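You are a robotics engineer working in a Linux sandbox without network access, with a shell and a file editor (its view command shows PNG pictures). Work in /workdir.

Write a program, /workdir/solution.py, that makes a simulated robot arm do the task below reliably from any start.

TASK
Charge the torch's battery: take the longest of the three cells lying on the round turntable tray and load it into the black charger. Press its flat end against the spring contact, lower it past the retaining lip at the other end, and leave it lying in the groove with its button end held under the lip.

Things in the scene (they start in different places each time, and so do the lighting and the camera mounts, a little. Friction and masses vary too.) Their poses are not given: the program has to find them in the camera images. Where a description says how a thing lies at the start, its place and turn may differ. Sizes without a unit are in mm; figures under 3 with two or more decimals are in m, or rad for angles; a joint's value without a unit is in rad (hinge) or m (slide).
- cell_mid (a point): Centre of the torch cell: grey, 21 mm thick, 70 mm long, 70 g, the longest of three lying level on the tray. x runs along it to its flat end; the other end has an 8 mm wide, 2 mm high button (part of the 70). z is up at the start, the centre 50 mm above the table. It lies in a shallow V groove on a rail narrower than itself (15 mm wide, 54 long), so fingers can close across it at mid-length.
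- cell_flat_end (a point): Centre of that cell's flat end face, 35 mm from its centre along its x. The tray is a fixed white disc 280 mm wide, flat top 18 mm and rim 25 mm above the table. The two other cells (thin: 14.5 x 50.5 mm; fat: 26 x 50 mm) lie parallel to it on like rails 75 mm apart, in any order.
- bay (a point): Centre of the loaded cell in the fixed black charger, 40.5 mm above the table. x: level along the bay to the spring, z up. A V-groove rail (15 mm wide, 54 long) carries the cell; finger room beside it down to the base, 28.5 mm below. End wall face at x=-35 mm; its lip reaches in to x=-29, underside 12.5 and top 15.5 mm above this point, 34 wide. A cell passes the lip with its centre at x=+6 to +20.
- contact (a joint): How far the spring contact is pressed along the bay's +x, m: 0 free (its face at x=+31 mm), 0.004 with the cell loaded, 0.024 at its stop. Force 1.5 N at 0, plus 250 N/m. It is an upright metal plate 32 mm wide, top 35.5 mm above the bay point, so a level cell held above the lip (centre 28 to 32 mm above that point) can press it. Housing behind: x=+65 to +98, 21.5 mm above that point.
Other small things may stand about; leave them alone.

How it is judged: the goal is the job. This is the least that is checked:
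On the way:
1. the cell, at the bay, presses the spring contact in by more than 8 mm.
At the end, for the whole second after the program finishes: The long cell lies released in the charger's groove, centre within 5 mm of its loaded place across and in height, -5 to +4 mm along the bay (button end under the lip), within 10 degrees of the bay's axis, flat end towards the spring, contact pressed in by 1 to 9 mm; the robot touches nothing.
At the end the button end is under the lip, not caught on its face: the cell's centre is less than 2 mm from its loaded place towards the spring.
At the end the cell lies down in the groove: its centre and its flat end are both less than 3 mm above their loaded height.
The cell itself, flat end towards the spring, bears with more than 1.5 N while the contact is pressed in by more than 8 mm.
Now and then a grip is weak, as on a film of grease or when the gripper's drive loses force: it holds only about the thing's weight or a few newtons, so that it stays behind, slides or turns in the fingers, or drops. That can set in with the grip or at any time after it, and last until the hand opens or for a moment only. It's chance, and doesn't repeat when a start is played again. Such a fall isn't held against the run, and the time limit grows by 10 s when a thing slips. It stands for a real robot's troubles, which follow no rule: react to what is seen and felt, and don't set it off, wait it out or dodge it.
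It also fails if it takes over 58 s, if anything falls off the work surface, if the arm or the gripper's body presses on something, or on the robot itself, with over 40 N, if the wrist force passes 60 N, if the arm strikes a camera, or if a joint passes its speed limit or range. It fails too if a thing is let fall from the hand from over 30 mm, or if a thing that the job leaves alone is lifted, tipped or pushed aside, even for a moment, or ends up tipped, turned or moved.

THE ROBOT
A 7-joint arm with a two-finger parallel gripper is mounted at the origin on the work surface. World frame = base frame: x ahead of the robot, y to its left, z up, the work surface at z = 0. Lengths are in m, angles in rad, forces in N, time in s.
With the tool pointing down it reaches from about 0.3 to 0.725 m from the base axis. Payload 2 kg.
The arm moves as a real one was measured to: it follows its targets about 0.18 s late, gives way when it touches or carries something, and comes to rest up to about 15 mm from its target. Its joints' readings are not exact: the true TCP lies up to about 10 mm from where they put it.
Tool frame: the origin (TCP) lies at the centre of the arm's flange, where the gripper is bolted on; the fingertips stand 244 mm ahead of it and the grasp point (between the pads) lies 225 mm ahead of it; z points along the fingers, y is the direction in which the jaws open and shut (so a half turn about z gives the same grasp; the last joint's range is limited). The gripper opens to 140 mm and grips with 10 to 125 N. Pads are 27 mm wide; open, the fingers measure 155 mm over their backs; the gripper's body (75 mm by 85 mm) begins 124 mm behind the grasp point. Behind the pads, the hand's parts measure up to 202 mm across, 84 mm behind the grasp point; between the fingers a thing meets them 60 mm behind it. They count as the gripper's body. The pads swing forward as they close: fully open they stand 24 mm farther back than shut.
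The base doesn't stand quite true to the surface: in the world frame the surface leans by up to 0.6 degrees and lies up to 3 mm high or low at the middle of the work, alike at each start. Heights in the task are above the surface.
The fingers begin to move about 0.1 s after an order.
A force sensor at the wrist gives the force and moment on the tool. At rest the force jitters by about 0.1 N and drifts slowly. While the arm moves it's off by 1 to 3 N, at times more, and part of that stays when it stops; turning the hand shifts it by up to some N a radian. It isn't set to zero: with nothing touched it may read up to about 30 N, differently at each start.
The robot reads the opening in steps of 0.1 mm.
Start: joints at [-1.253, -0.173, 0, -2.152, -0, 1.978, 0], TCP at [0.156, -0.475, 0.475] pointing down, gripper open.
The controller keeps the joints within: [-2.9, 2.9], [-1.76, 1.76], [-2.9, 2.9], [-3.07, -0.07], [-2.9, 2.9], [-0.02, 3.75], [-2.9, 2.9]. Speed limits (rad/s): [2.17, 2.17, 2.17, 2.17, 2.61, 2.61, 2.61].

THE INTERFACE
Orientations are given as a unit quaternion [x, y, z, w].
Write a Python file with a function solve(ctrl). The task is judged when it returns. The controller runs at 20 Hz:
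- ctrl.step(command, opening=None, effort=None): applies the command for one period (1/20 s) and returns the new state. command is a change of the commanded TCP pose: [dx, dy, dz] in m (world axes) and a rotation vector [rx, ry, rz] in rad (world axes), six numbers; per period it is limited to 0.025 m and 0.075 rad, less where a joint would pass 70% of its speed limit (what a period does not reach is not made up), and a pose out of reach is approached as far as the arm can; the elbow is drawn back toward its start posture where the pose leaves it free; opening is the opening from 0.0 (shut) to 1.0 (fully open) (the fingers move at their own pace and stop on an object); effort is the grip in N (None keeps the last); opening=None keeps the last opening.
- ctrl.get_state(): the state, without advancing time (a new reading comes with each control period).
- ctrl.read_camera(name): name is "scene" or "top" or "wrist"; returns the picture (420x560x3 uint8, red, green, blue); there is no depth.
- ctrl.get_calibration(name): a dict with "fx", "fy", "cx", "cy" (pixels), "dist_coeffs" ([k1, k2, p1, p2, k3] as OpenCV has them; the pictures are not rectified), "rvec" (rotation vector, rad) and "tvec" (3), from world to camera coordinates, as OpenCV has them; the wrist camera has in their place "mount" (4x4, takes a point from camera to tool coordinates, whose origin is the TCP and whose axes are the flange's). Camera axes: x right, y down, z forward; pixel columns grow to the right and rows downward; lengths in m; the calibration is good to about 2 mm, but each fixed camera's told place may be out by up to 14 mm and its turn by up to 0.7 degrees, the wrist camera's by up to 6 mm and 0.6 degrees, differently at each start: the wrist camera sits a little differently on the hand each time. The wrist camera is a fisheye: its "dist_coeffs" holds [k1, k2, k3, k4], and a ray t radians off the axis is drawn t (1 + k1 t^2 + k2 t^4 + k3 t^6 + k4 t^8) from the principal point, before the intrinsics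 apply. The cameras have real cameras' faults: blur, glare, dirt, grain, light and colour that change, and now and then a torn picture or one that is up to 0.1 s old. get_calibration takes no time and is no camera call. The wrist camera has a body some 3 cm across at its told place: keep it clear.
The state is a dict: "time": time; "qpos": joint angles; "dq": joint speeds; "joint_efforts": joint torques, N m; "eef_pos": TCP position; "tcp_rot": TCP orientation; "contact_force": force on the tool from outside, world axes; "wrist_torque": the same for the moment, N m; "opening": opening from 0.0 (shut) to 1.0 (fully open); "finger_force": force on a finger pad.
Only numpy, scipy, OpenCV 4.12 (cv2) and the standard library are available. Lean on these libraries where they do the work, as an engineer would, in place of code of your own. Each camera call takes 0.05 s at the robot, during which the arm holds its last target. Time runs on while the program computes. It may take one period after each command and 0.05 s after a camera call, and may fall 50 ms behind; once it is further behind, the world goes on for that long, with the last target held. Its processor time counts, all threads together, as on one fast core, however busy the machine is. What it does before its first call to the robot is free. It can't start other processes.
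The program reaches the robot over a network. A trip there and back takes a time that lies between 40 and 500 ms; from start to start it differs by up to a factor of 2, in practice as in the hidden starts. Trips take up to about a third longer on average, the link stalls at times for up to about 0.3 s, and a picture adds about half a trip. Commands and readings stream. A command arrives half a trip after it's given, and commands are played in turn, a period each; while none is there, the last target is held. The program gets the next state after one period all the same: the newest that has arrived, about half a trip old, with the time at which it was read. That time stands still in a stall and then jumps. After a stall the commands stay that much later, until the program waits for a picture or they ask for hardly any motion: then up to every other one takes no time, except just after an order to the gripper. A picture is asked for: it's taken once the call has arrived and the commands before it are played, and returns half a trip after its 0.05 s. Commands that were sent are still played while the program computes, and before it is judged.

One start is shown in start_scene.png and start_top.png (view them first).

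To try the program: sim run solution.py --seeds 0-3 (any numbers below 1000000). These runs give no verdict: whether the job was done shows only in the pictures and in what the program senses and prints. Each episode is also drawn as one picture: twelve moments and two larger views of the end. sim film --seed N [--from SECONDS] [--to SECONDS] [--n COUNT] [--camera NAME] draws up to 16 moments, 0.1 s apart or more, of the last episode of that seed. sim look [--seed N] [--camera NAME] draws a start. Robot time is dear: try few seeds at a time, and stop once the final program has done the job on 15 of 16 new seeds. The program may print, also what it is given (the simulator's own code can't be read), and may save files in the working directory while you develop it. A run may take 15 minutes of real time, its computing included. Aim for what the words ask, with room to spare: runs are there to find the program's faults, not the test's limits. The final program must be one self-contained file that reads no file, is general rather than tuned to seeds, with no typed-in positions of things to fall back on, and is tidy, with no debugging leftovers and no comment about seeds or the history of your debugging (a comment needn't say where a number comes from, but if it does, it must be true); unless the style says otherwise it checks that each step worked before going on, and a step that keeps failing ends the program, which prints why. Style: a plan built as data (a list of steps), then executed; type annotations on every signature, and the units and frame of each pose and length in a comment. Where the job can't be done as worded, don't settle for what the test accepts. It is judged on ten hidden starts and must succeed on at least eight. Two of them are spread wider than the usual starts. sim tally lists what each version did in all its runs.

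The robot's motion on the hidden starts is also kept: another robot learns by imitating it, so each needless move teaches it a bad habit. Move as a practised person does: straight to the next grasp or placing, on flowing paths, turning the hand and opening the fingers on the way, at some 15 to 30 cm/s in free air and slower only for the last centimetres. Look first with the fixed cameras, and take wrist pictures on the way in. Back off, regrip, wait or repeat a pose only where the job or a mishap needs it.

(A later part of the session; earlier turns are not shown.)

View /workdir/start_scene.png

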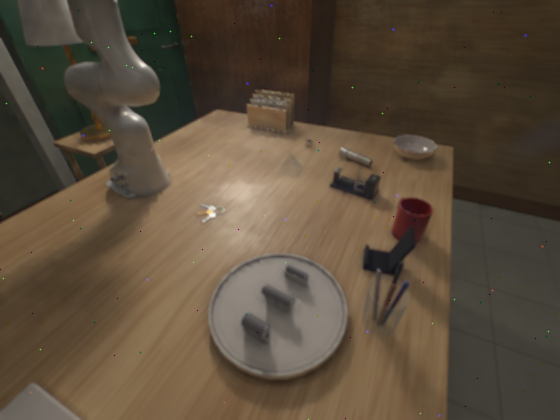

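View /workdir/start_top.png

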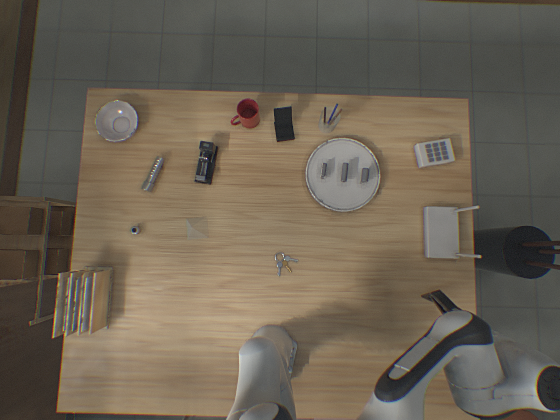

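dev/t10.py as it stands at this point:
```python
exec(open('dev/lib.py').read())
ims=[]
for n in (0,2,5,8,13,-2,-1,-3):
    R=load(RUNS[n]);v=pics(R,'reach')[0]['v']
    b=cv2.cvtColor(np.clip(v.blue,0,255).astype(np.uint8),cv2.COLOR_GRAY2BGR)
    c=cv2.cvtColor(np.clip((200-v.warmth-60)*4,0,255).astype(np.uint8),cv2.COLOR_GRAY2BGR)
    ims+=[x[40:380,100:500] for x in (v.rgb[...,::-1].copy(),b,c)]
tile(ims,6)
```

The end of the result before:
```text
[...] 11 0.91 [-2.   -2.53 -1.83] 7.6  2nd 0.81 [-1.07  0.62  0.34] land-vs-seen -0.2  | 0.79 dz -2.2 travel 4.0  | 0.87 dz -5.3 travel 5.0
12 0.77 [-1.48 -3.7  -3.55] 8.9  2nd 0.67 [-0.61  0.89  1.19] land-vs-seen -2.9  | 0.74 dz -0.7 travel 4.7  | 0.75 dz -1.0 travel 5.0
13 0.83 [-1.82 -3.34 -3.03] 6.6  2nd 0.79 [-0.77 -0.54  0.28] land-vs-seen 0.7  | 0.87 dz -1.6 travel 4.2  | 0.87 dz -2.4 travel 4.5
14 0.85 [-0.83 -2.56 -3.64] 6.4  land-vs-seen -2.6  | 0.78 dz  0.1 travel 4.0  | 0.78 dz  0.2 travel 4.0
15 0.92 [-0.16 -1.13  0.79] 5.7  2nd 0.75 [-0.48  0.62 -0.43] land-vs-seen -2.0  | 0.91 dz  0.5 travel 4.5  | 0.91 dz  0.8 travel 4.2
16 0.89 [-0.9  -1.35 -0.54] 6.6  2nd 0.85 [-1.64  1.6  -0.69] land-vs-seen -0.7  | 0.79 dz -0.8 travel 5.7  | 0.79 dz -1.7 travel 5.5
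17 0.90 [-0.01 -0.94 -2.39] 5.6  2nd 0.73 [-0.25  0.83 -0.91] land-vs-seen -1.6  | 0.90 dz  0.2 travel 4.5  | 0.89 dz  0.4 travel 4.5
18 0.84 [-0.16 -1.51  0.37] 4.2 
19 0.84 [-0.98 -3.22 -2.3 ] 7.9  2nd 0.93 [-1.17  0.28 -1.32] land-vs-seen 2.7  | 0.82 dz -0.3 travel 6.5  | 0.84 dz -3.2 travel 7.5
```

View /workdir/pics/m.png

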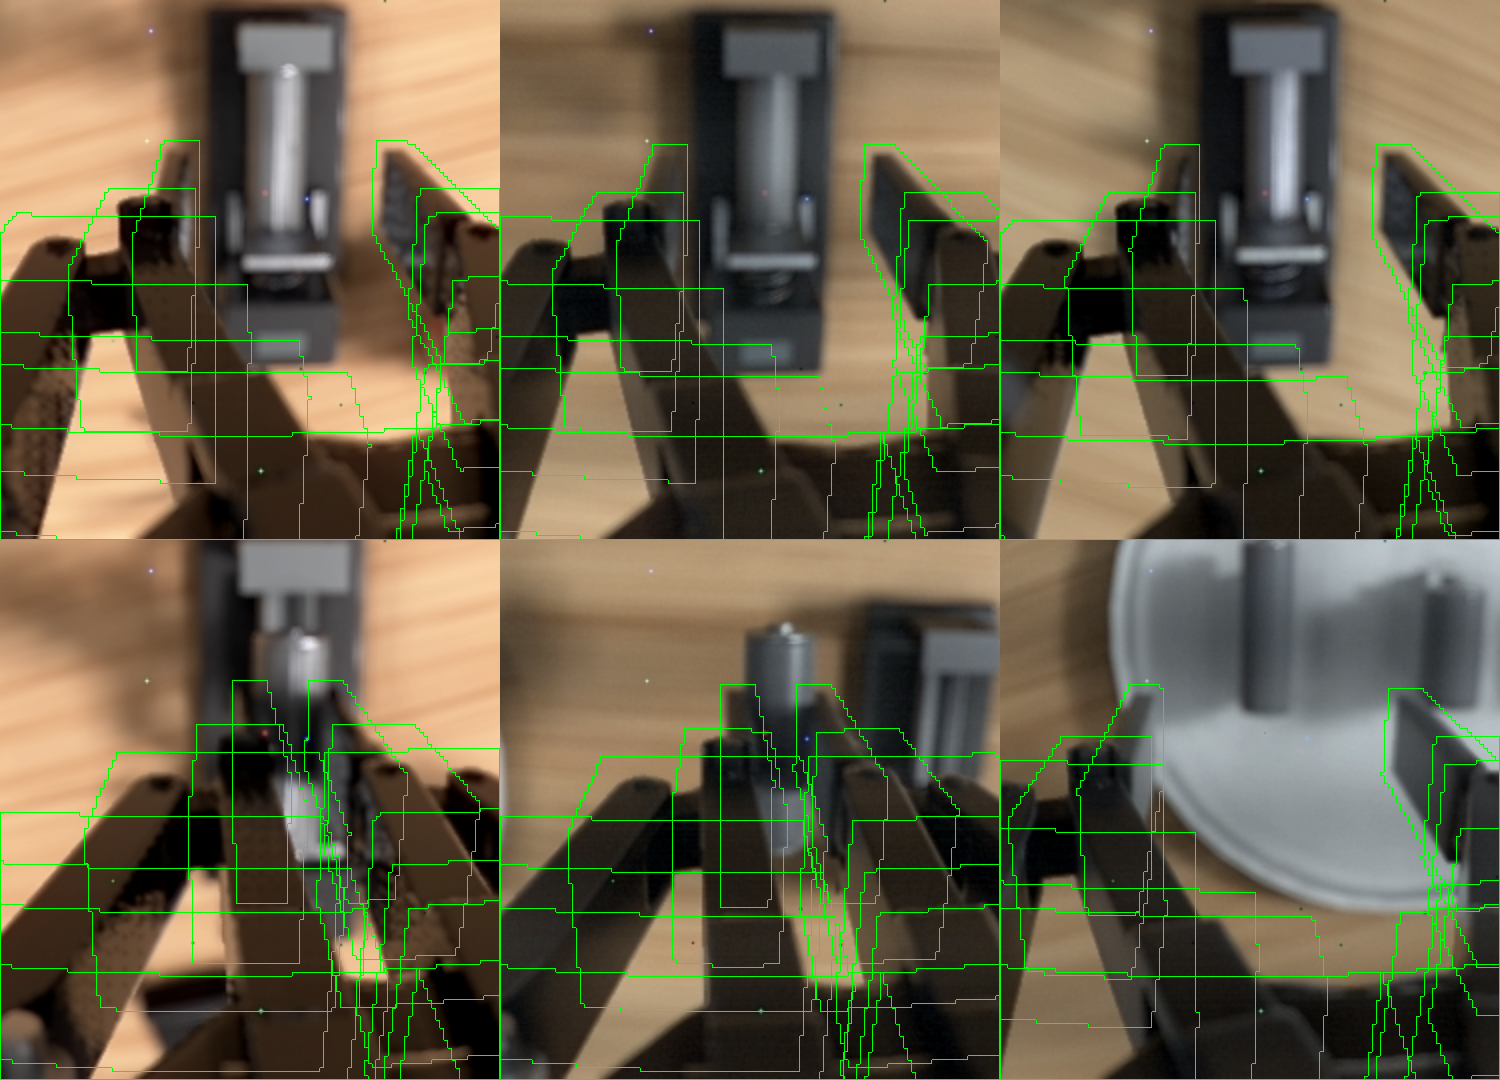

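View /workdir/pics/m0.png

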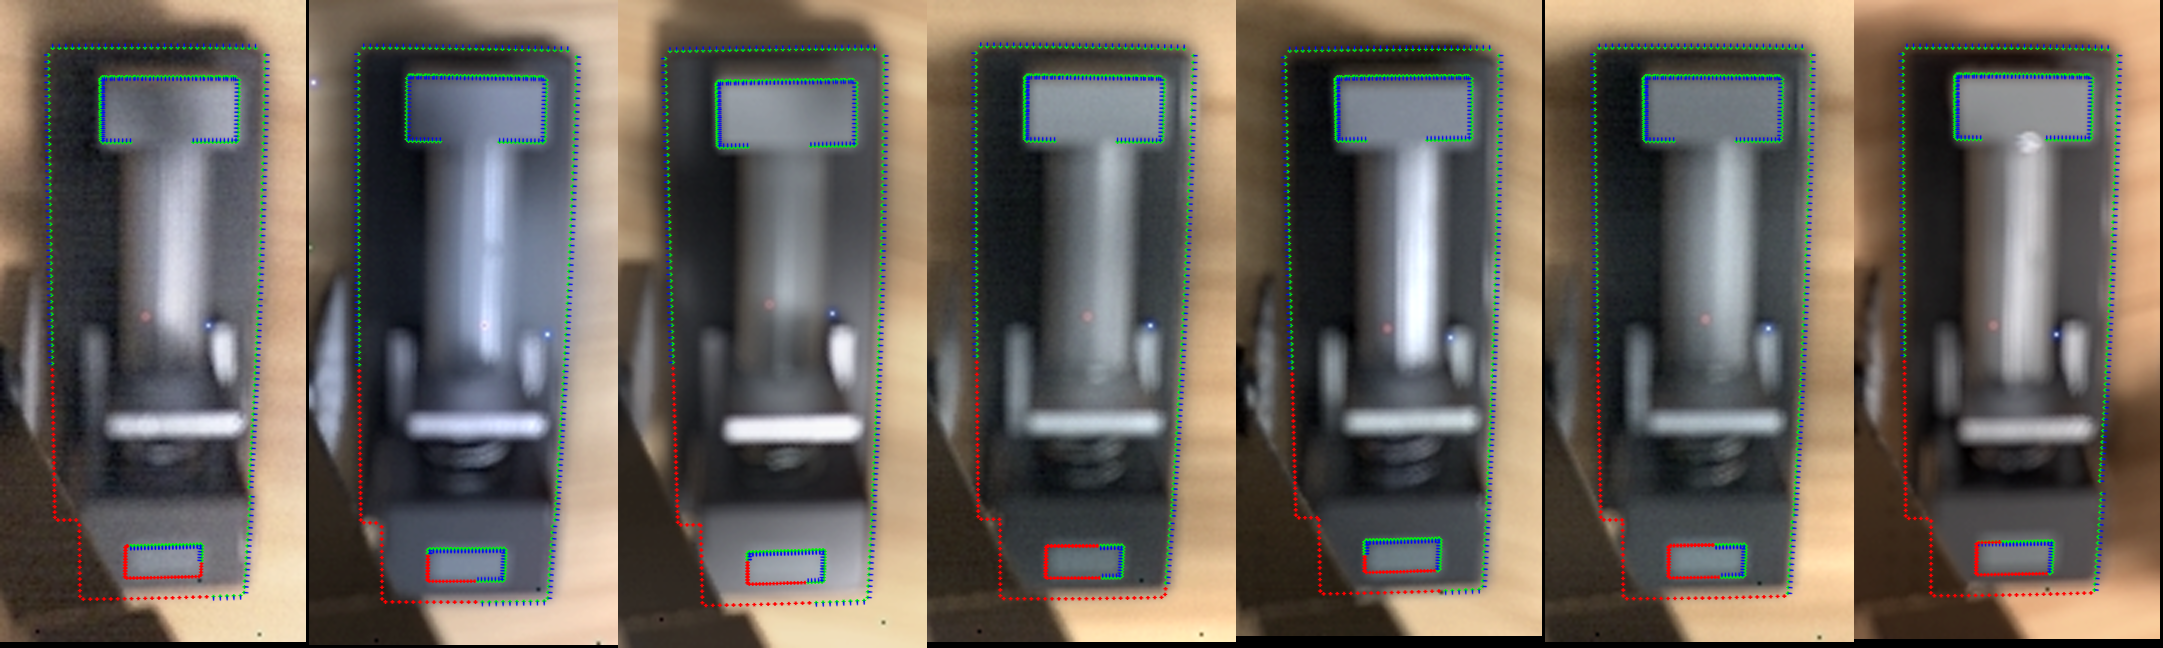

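```bash
cd /workdir && cat > dev/t14.py <<'E'
exec(open('dev/lib.py').read())
R=load(RUNS[int(sys.argv[1])]);last=None;k=0
for i,r in enumerate(R):
    if r['tag']=='wrist':
        last=r
        if r['step'][:4]=='pres':
            b,s=measure_bay(r['v'],r['bay'],.004,.001);held=r['grip'];T0=None
            nxt=[q for q in R[i+1:] if q['tag']=='wrist'][0]
            # bay as seen, in terms of the new offsets
            cam=kinematics(r['state']['qpos']+nxt['offsets'])[0]@r['mount'] if nxt['step'][:3]=='let' or 1 else 0
            B=cam@inv(r['camera'])@b
            print('PRESS q',r['state']['qpos'],'mount',r['mount'][:3,3]*1e3)
    elif r['step'][:5] in('lower','slide'):
        k+=1
        if T0 is None: T0=(np.array(r['state']['wrist_torque']),np.array(r['state']['contact_force']))
        if k%2==0:
            c=inv(B)@r['hand']@held;g=inv(B)@r['goal']@held
            dF=np.array(r['state']['contact_force'])-T0[1];dT=np.array(r['state']['wrist_torque'])-T0[0]
            arm=(r['hand']@held)[:3,3]-(r['hand']@inv(HAND_IN_TOOL))[:3,3]
            print(r['step'][:5],'goal',np.round(g[:3,3]*1e3,1),'at',np.round(twist(np.eye(4),c)*1e3,1),'F',np.round(r['force']@B[:3,:3],1),'T',np.round((dT-np.cross(arm,dF))@B[:3,:3]*1e3))
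E
python3 dev/t14.py -1; python3 dev/t14.py -3 | tail -22
```

```bash
cd /workdir && sim film --seed 106 --from 27 --to 31.9 --n 6 --camera wrist;sim film --seed 106 --from 28 --to 31.9 --n 4 --camera scene
```

```text
PRESS q [ 0.01  0.59  0.08 -1.53 -0.07  2.14  0.38] mount [-68.85  21.05  20.9 ]
lower goal [12.5 -3.5 30.9] at [ 12.4  -3.1  32.6   1.1 -11.4 -12.2] F [-5.1  0.5  1.7] T [  6. -38.   1.]
lower goal [13.  -2.3 27.3] at [ 12.4  -3.2  32.6   1.  -11.4 -12.1] F [-5.2  0.5  1.7] T [19. -9. -0.]
lower goal [13.4 -1.4 21.6] at [ 12.4  -3.1  32.5   0.9 -11.2 -12.1] F [-4.9  0.3  1.8] T [-122.   30.  -22.]
lower goal [13.5 -1.2 15.6] at [ 11.9  -3.8  30.4  -1.7  -9.2 -12.3] F [-4.9  0.2  2.3] T [-202.  -45.  -36.]
lower goal [13.5 -1.2  9.6] at [ 12.   -4.4  26.3  -4.9  -7.8 -12.2] F [-5.1 -0.5  2.6] T [104.  29. -39.]
lower goal [13.6 -1.2  3.9] at [ 12.5  -4.7  20.6  -7.4  -7.7 -11.6] F [-5.1 -0.9  2.6] T [ -84. -148.  -46.]
lower goal [13.6 -1.2 -0.6] at [13.2 -4.6 13.5 -9.3 -8.  -8.4] F [-5.5 -0.5  2.3] T [-139.  -30.  -58.]
lower goal [13.6 -1.2 -3.6] at [13.4 -4.2  7.2 -9.8 -7.9 -5.3] F [-5.5 -0.5  2.4] T [-58.  23. -63.]
lower goal [13.6 -1.3 -6.1] at [13.7 -3.6  2.2 -9.2 -8.3 -3.1] F [-7.  -1.2  9.2] T [-285. 1177.  -47.]
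slide goal [12.4 -1.3 -5.6] at [13.9 -3.5  2.5 -8.9 -9.3 -1.7] F [-7.8 -1.7 10.6] T [-212.  369.  -88.]
slide goal [ 9.4 -1.3 -4.3] at [13.9 -3.5  2.5 -8.8 -9.1 -1. ] F [-7.5 -1.9  7. ] T [-164.  274.  -99.]
slide goal [ 5.3 -1.3 -2.6] at [13.7 -3.5  2.5 -8.5 -8.8 -1. ] F [-6.8 -2.   7.9] T [-110.   48.  -99.]
slide goal [ 1.6 -1.2 -1. ] at [ 13.4  -3.5   2.4  -7.9 -10.9  -1.6] F [-4.3 -1.7  7.5] T [-186. -173.  -96.]
slide goal [-1.3 -1.2  0.3] at [ 13.1  -3.5   2.4  -6.9 -17.1  -2. ] F [-1.4 -1.5  5.8] T [-218. -322. -111.]
slide goal [-3.  -1.2  1. ] at [ 12.4  -3.5   2.4  -6.  -22.8  -2.1] F [ 0.4 -1.4  4.7] T [-129. -478. -143.]
slide goal [-3.5 -1.2  1.2] at [  8.8  -3.4   2.4  -6.  -21.6  -1.7] F [ 0.  -1.3  4.7] T [-203. -460. -137.]
slide goal [-3.5 -1.2  1.2] at [  3.4  -3.2   2.4  -6.9 -16.1  -0.1] F [-0.2 -1.2  3.5] T [ -194. -1007.  -138.]
slide goal [-3.5 -1.2  1.2] at [  3.2  -3.2   2.4  -6.1 -19.7   0.3] F [ 1.7 -1.2  2.9] T [-205. -706.  -69.]
slide goal [-3.5 -1.2  1.2] at [  3.2  -3.2   2.3  -6.  -20.1   0.3] F [ 2.8 -1.2  4.1] T [-137. -615.  -63.]
slide goal [-3.5 -1.2  1.2] at [  3.2  -3.2   2.3  -6.  -20.2   0.3] F [ 2.8 -1.1  4.5] T [-196. -645.  -62.]
slide goal [-3.5 -1.2  1.2] at [  3.2  -3.2   2.3  -6.1 -20.2   0.4] F [ 2.8 -1.1  4.1] T [-121. -620.  -67.]
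PRESS q [ 0.05  0.59  0.04 -1.54 -0.05  2.14  0.37] mount [-68.85  21.05  20.9 ]
lower goal [13.3 -1.8 30.6] at [12.3 -2.2 32.7  0.1 -8.4 -3.1] F [-5.9  0.1  0.6] T [-16.  33.  -3.]
lower goal [13.4 -1.5 26.8] at [12.3 -2.2 32.7  0.1 -8.4 -3.1] F [-5.9  0.1  0.5] T [-11.  -4.  -8.]
lower goal [13.5 -1.3 21. ] at [12.2 -2.2 32.3 -0.1 -7.9 -3.1] F [-5.9  0.1  1.2] T [ 57. -37.  -0.]
lower goal [13.5 -1.3 15. ] at [11.8 -2.4 30.1 -0.6 -6.2 -3.2] F [-5.8 -0.1  2.2] T [ 42. -61.  -7.]
lower goal [13.5 -1.3  9. ] at [12.2 -2.5 26.1 -1.  -5.5 -3.3] F [-6.  -0.1  2.4] T [ 83. -42.   1.]
lower goal [13.6 -1.3  3.5] at [12.8 -2.6 19.4 -2.  -5.9 -3.4] F [-5.8 -0.4  2.1] T [224.  52.   6.]
lower goal [13.6 -1.3 -0.6] at [12.8 -2.6 18.9 -2.1 -5.9 -3.3] F [-5.8 -0.6  1.6] T [131.  80.   2.]
lower goal [13.6 -1.3 -3.4] at [13.1 -2.6  7.3 -4.1 -6.7 -2.6] F [-5.7 -0.4  1.4] T [ 56. 136.   0.]
lower goal [13.6 -1.3 -5.9] at [13.3 -2.4  3.2 -4.5 -7.3 -2.1] F [-7.5 -0.3  7.3] T [ -36. 1042.    3.]
slide goal [12.4 -1.3 -5.3] at [13.5 -2.2  3.5 -4.6 -8.3 -1.8] F [-8.5 -0.8  9.6] T [ 37. 172. -16.]
slide goal [ 9.4 -1.3 -3.9] at [13.4 -2.3  3.4 -4.7 -8.2 -1.8] F [-7.7 -0.8  5.4] T [-13. 128. -17.]
slide goal [ 5.4 -1.3 -2. ] at [13.4 -2.3  3.3 -4.7 -8.3 -1.8] F [-7.9 -0.7  6.7] T [ -2. 270. -24.]
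slide goal [ 1.8 -1.3 -0.3] at [13.4 -2.2  3.3 -4.7 -8.3 -1.7] F [-7.9 -0.8  8. ] T [-75. 234. -23.]
slide goal [-1.1 -1.3  1.1] at [13.1 -2.2  3.2 -4.2 -9.6 -1.5] F [-5.8 -1.   7.5] T [-12. -58. -47.]
slide goal [-2.9 -1.3  1.9] at [ 12.7  -2.3   3.2  -2.4 -15.3  -1.3] F [-2.7 -1.2  5.9] T [  53. -381.  -38.]
slide goal [-3.5 -1.3  2.2] at [ 12.3  -2.3   3.2  -0.9 -22.2  -0.6] F [-0.7 -1.   4.6] T [  16. -540.  -66.]
slide goal [-3.5 -1.3  2.2] at [ 10.3  -2.3   3.2  -1.  -23.9   0.6] F [-0.1 -0.4  4.5] T [-105. -495.  -88.]
slide goal [-3.5 -1.3  2.2] at [  5.2  -2.3   3.3  -2.8 -19.4   3.2] F [-0.7 -0.7  3.9] T [ 158. -482.  -65.]
slide goal [-3.5 -1.3  2.2] at [  1.5  -2.1   3.2  -4.1 -16.8   5.5] F [ 0.3 -1.   2.9] T [-162. -777.  -14.]
PRESS q [ 0.06  0.21  0.19 -2.13 -0.07  2.37  0.27] mount [-70.51  17.83  18.92]
PRESS q [ 0.1   0.2   0.15 -2.15 -0.06  2.36  0.28] mount [-70.51  17.83  18.92]
lower goal [13.8 -0.3 30.3] at [ 13.3  -2.   31.7  -1.6  -9.6 -10.9] F [-5.6 -0.3  1.6] T [  5. -22.  10.]
lower goal [13.9 -0.1 26.5] at [ 13.3  -2.   31.7  -1.7  -9.7 -10.8] F [-5.7 -0.3  1.8] T [ 15. -66.   6.]
lower goal [13.9 -0.  20.7] at [ 13.3  -2.   31.7  -1.7  -9.6 -10.8] F [-5.8 -0.2  2. ] T [ -3. -40.   3.]
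lower goal [13.9 -0.  14.7] at [ 12.7  -1.7  30.   -2.2  -7.6 -10.1] F [-5.5 -0.2  1.9] T [73. 28. 16.]
lower goal [13.9 -0.   8.7] at [12.6 -1.2 27.1 -2.1 -6.  -9.4] F [-5.4  0.   1.5] T [-70. -24.  16.]
lower goal [13.9 -0.   3.2] at [12.8 -0.8 23.4 -1.9 -5.6 -8.7] F [-5.9  0.3  1.5] T [ -18. -107.   20.]
lower goal [13.9 -0.  -0.8] at [13.2 -0.5 18.4 -1.5 -6.3 -7.1] F [-6.2  0.1  1.5] T [  43. -139.   18.]
lower goal [13.9 -0.  -3.6] at [13.3 -0.3 12.6 -1.1 -6.7 -5.2] F [-6.1 -0.3  1.6] T [ 63. -43.  14.]
lower goal [13.9 -0.  -6.1] at [13.4 -0.   6.5 -0.6 -6.9 -3.4] F [-5.9 -0.2  1.7] T [69. 26.  4.]
lower goal [13.9 -0.  -8.1] at [13.5  0.1  1.4 -0.2 -7.2 -2.1] F [-5.9 -0.3  1.7] T [102. -42.  15.]
lower goal [13.9 -0.  -9.1] at [13.8  0.3 -1.9  0.2 -7.8 -1.4] F [-7.3  0.3  6.2] T [180. 604.  51.]
slide goal [12.7 -0.  -8.7] at [13.9  0.5 -1.9 -0.2 -8.2  0.1] F [-8.1  0.2 10.1] T [-45. 271.  13.]
slide goal [ 9.6 -0.  -7.6] at [13.9  0.5 -2.  -0.8 -8.4  0.4] F [-7.7 -0.3  8.3] T [ 21. 339.  15.]
slide goal [ 5.4 -0.  -6. ] at [13.9  0.5 -2.  -1.5 -8.6  0.8] F [-8.2 -0.3  9.3] T [ -4. 363.   5.]
slide goal [ 1.8 -0.  -4.7] at [13.7  0.4 -2.  -2.2 -8.8  1.2] F [-7.  -0.2  8.3] T [ 7. 36. 17.]
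slide goal [-1.2 -0.  -3.6] at [ 13.6   0.4  -2.   -2.4 -10.7   1.6] F [-4.3  0.   6.5] T [83. -8. 30.]
slide goal [-2.8 -0.  -3.1] at [ 10.6   0.4  -2.   -2.5 -11.4   1.5] F [-3.3 -0.1  6.1] T [ 85. -59.  26.]
slide goal [-3.1 -0.  -2.9] at [ 5.8  0.3 -2.  -2.9 -9.2  1.6] F [-3.1 -0.2  5.5] T [  60. -306.   19.]
slide goal [-3.1 -0.  -2.9] at [ 1.3  0.3 -2.  -3.2 -7.4  1.9] F [-2.1  0.1  4.6] T [  40. -237.   -7.]
```

```text
picture: /workdir/pics/part_6_106.png
picture: /workdir/pics/part_7_106.png
```

```bash
cd /workdir && cat > dev/t15.py <<'E'
exec(open('dev/lib.py').read())
ims=[]
for n,st,k,z in ((-1,'let',-1,0),(-3,'let',-1,0),(-4,'let',-1,0),(13,'let',-1,0),(-1,'pres',0,32),(-1,'pres',0,-10),(-1,'pres',1,32),(-3,'pres',-1,32),(-3,'pres',-1,-10),(13,'pres',-1,32)):
    R=load(RUNS[n]);r=pics(R,st)[k];v=r['v'];b,s=measure_bay(v,r['bay'],.004,.003 if st=='let' else .001)
    P=b@pose((-.055,-.035,z*1e-3))@pose((0,0,0),np.array([1,1,0])*np.pi/2**.5)
    im=v.plan(r['rgb'],P,.0002,(350,640))[...,::-1];im=(255*np.clip(im/np.percentile(im,99),0,1)**.7).astype(np.uint8)
    w=7.5 if z<0 else 10.5
    for y in(-w,w): 
        for y0 in range(0,640,40): cv2.line(im,(int(175+y*5),y0),(int(175+y*5),y0+8),(0,255,0))
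    cv2.putText(im,'%d %s z%d eye y %.0f'%(n,st,z,eye_in(v,b)[1]*1e3),(0,15),0,.6,(0,0,255),2);ims.append(im)
tile(ims,5)
E
python3 dev/t15.py
```

View /workdir/pics/m.png

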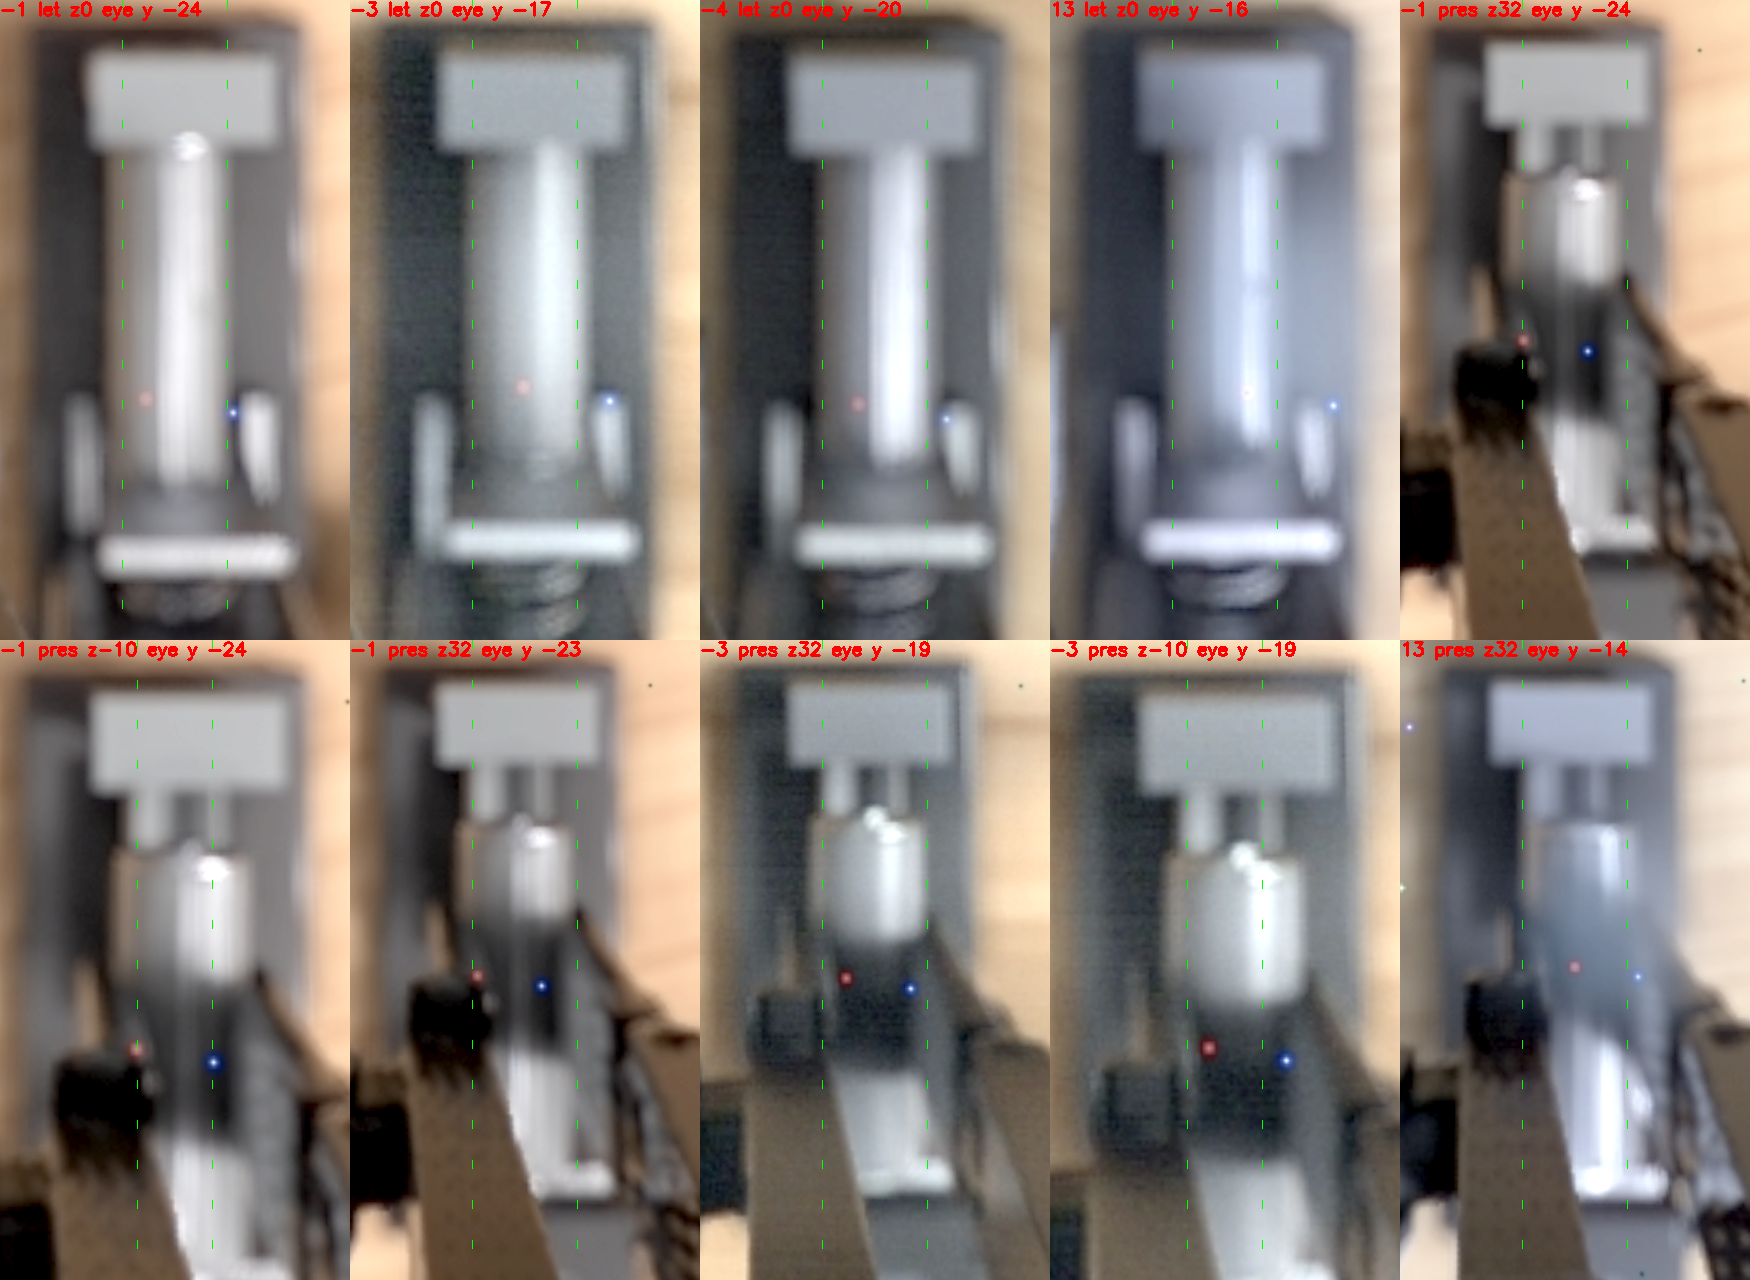

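```bash
cd /workdir && cat > dev/t16.py <<'E'
exec(open('dev/lib.py').read())
def mb(view,rough,doubt,hd,sw):
    edges = charger_edges(eye_in(view, rough))
    turns = np.radians([-5, -2.5, 0, 2.5, 5] if doubt > 5 * MM else [0])
    options = [(turned(rough, turn), edges[::2]) for turn in turns]
    bay = best_placing(view, view.grey, options, doubt * WRIST_SCALE)[2]
    edges = charger_edges(eye_in(view, bay))
    fit = fit_edges(view, [(view.grey, s) for s in sw], lambda x: edges.placed(bay @ level(x[:3], x[3])), np.zeros(4),np.array([5 * MM, 5 * MM, hd, 0.05]), reaches=(5, 3.5, 2.5))
    return bay @ level(fit.values[:3], fit.values[3]), fit.support
for n,f in enumerate(RUNS):
    R=load(f);c=pics(R,'carry');p=pics(R,'press');L=pics(R,'let')
    if not p: continue
    c=[x for x in c if x['state']['time']<p[0]['state']['time']][-1];p=p[0]
    o='%2d eye %4.0f'%(n,eye_in(c['v'],p['bay'])[1]*1e3)
    for sw in((1,3,3,3),(.4,3,3,3),(.15,3,3,3)):
        a,s=mb(c['v'],c['bay'],.022,.0015,sw);b,s2=mb(p['v'],p['bay'],.004,.001,sw)
        o+=' | %s %.2f'%(np.round(twist(np.eye(4),inv(b)@a)[[0,1,2,5]]*1e3,1),s)
    lo=[r for r in R if r['tag']=='step' and r['step'][:5]=='lower']
    k=next((i for i in range(1,len(lo)) if lo[i]['state']['time']-lo[i-1]['state']['time']>2),len(lo))-1
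    if lo: o+=' track y %.1f'%((inv(lo[k]['goal'])@lo[k]['hand'])[1,3]*1e3)
    if L:
        v=L[-1]['v'];b,s=measure_bay(v,L[-1]['bay'],.004,.003)
        e=cell_edges(eye_in(v,b))[:32];e=e[abs(e.points[:,0])<.02];e.along*=-1
        fit=fit_edges(v,[(v.grey,2)],lambda x:e.placed(b@pose((0,x[0],0))),np.zeros(1),np.array([.005]),reaches=(5,3))
        o+=' loaded y %.1f'%(fit.values[0]*1e3)
    print(o)
R=load(RUNS[-1]);lo=[r for r in R if r['tag']=='step' and r['step'][:5]=='lower'][:20];off=pics(R,'reach f')[0]['offsets']
for r in lo:
    q=np.array(r['state']['qpos']);t,J=kinematics(q+off);P=np.linalg.pinv(J)
    print(np.round((q-lo[0]['state']['qpos'])*1e3,1),'goal-q',np.round(P@twist(t,r['goal']@inv(HAND_IN_TOOL))*1e3,1),'cmd-q',np.round(P@twist(kinematics(q)[0],r['cmd'])*1e3,0))
E
python3 dev/t16.py
```

```text
 0 eye   55 | [-0.2  0.7 -0.1  0.8] 0.81 | [-0.2  0.8 -0.2 -1. ] 0.81 | [ 0.1  0.8 -0.5 -2.2] 0.79 track y -0.4 loaded y -0.2
 1 eye   56 | [-0.8  1.   0.1 -0.2] 0.89 | [-0.8  1.5 -0.   2.5] 0.89 | [-0.7  2.  -0.4  2.9] 0.81 track y 0.1 loaded y -0.1
 2 eye  -95 | [0.4 0.9 0.3 0.2] 0.92 | [ 0.4  0.8  0.2 -1.4] 0.92 | [ 0.3  0.8 -0.1 -1. ] 0.89 track y -0.2 loaded y -0.0
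 3 eye  -98 | [ 1.1 -0.1 -0.1  5.8] 0.88 | [ 1.1 -0.2 -0.2  2.3] 0.88 | [ 1.2 -0.2 -0.3  3.4] 0.88 track y 1.4 loaded y -0.3
10 eye   59 | [-1.4  0.2 -0.   0.3] 0.78 | [-1.4  0.2 -0.4 -5.9] 0.78 | [-1.4  0.3 -0.4 -7. ] 0.77 track y 0.1 loaded y -0.3
11 eye  -86 | [ 0.8 -0.4 -0.4  2.1] 0.85 | [ 0.7 -0.5 -0.3  2.1] 0.85 | [ 0.8 -0.5 -0.3  2.5] 0.86 track y 0.7 loaded y -0.3
12 eye  -94 | [-0.1 -2.7 -0.2 14.2] 0.83 | [-0.2 -2.6 -0.3 15.6] 0.82 | [-0.2 -2.4 -0.5 19.1] 0.74 track y 1.3 loaded y -0.8
13 eye   56 | [-0.4  0.7  0.3  4. ] 0.92 | [-0.4  0.8  0.2  4.7] 0.93 | [-0.4  1.1 -0.2  6.4] 0.88 track y 0.3 loaded y -1.5
14 eye  -91 | [ 1.  -1.9  0.1  9.3] 0.84 | [ 0.9 -1.9  0.   6.3] 0.81 | [ 0.3 -1.6 -0.2 11.1] 0.67 track y 0.8 loaded y -0.4
15 eye  -96 | [  0.   -1.3  -0.3 -17.2] 0.80 | [  0.2  -1.3  -0.4 -17.7] 0.79 | [  0.1  -1.2  -0.5 -16.5] 0.79 track y 0.3 loaded y 0.2
16 eye  -90 | [ 0.7  0.3 -0.1  9.8] 0.86 | [ 0.7  0.2 -0.2  7.5] 0.84 | [ 0.8  0.2 -0.3  8.3] 0.82 track y -0.1 loaded y -0.6
17 eye  -96 | [ 0.  -0.8 -0.4 -4.7] 0.83 | [ 0.  -0.7 -0.4 -2.1] 0.82 | [ 0.1 -0.7 -0.4 -5.4] 0.83 track y 0.3 loaded y -0.2
19 eye  -99 | [ -1.7  -3.9   0.2 -11.2] 0.72 | [-1.  -3.9  0.2 -8.1] 0.74 | [-1.  -3.6 -0.5 -3.6] 0.69 track y -2.3 loaded y -2.3
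[0. 0. 0. 0. 0. 0. 0.] goal-q [-0.4  1.7 -0.3  0.9 -0.7 -1.  -1.4] cmd-q [ -9.  29.   1.  38.  -1.  21. -26.]
[ 0.2  0.  -0.2  0.   0.1 -0.  -0.1] goal-q [ 0.1  3.6 -0.3  1.7 -0.8  0.2 -0.9] cmd-q [ -6.  38.   1.  45.  -1.  29. -20.]
[ 0.3 -0.  -0.3  0.   0.1  0.  -0.2] goal-q [ 0.8  6.7 -0.3  2.8 -1.1  2.1 -0.1] cmd-q [ -3.  45.  -1.  49.  -3.  35. -12.]
[ 0.4  0.  -0.5 -0.   0.1  0.  -0.2] goal-q [ 1.7 10.6 -0.3  3.8 -1.6  5.2  0.6] cmd-q [-0. 51. -4. 50. -7. 41. -7.]
[ 0.5  0.  -0.5  0.   0.2  0.  -0.2] goal-q [ 2.6 15.1 -0.3  3.7 -2.4  9.6  1.1] cmd-q [  1.  54.  -5.  43. -13.  50. -11.]
[ 0.9  0.2 -1.   0.   0.4 -0.  -0.3] goal-q [ 3.1 19.1 -0.4  2.6 -3.2 15.   0.9] cmd-q [  0.  46.  -6.  23. -17.  64. -17.]
[ 2.1  1.2 -2.5  0.   0.5  0.  -0.2] goal-q [ 3.3 21.9 -0.2  1.  -3.4 20.5  0.2] cmd-q [  1.  42.  -6.  12. -20.  73. -20.]
[ 4.   3.3 -4.6  0.4  0.5  0.1 -0.2] goal-q [ 3.2 23.6  0.2 -1.1 -3.4 26.  -0.9] cmd-q [  0.  41.  -5.   5. -21.  81. -23.]
[ 6.4  6.5 -7.5  1.   0.5  1.3 -0.2] goal-q [ 2.9 24.1  0.8 -3.6 -2.9 30.4 -2.2] cmd-q [ -1.  41.  -4.   0. -20.  86. -26.]
[  8.6   9.9 -10.    1.1   0.5   3.8  -0.2] goal-q [ 2.6 24.5  1.3 -5.4 -2.6 33.6 -3.5] cmd-q [ -2.  40.  -2.  -3. -17.  90. -28.]
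[ 10.8  13.8 -12.5   1.1   0.6   7.1  -0.2] goal-q [ 2.2 24.4  1.8 -7.1 -2.3 35.8 -4.8] cmd-q [ -4.  40.  -0.  -5. -13.  92. -30.]
[ 13.4  18.9 -15.3   1.1   0.5  12.   -0.5] goal-q [ 1.7 22.9  2.4 -8.4 -1.7 36.  -5.9] cmd-q [ -6.  37.   2.  -5.  -8.  91. -32.]
[ 16.4  25.9 -18.5   1.1   0.6  18.9  -1.8] goal-q [ 1.1 19.2  2.8 -9.3 -0.6 33.4 -5.9] cmd-q [ -8.  32.   4.  -6.  -4.  88. -33.]
[ 17.9  30.2 -20.    1.1   0.5  23.2  -3. ] goal-q [  0.9  17.6   2.9 -10.2  -0.1  32.8  -5.6] cmd-q [ -9.  30.   5.  -6.  -2.  87. -33.]
[ 19.5  36.  -21.4   0.6   0.5  29.2  -4.5] goal-q [  0.5  14.2   2.8 -10.3   0.5  29.8  -4.9] cmd-q [-10.  26.   5.  -6.   0.  83. -32.]
[ 20.2  39.9 -21.9   0.    0.5  33.6  -5.4] goal-q [  0.5  12.3   2.6 -10.2   0.6  27.8  -4.3] cmd-q [-10.  23.   6.  -6.   1.  81. -31.]
[ 20.6  44.1 -22.   -0.8   0.5  38.7  -6.3] goal-q [ 0.4  9.8  2.3 -9.7  0.5 24.9 -3.6] cmd-q [-11.  21.   5.  -6.   1.  78. -31.]
[ 20.8  47.2 -22.   -1.3   0.5  42.8  -7.1] goal-q [ 0.5  8.5  2.1 -9.7  0.4 23.  -2.9] cmd-q [-11.  20.   5.  -6.   1.  76. -30.]
[ 38.4  -3.  -41.6  -5.4  17.5   5.1  -9.7] goal-q [-0.9  3.7  1.9  1.7  2.8  1.7 -2.3] cmd-q [ -6.  30.  -2.  36.  -9.  37. -25.]
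[ 38.4  -3.  -41.6  -5.4  17.5   5.1  -9.7] goal-q [-0.8  5.2  1.9  1.4  2.7  3.5 -2.1] cmd-q [ -5.  33.  -2.  31.  -9.  45. -22.]
```

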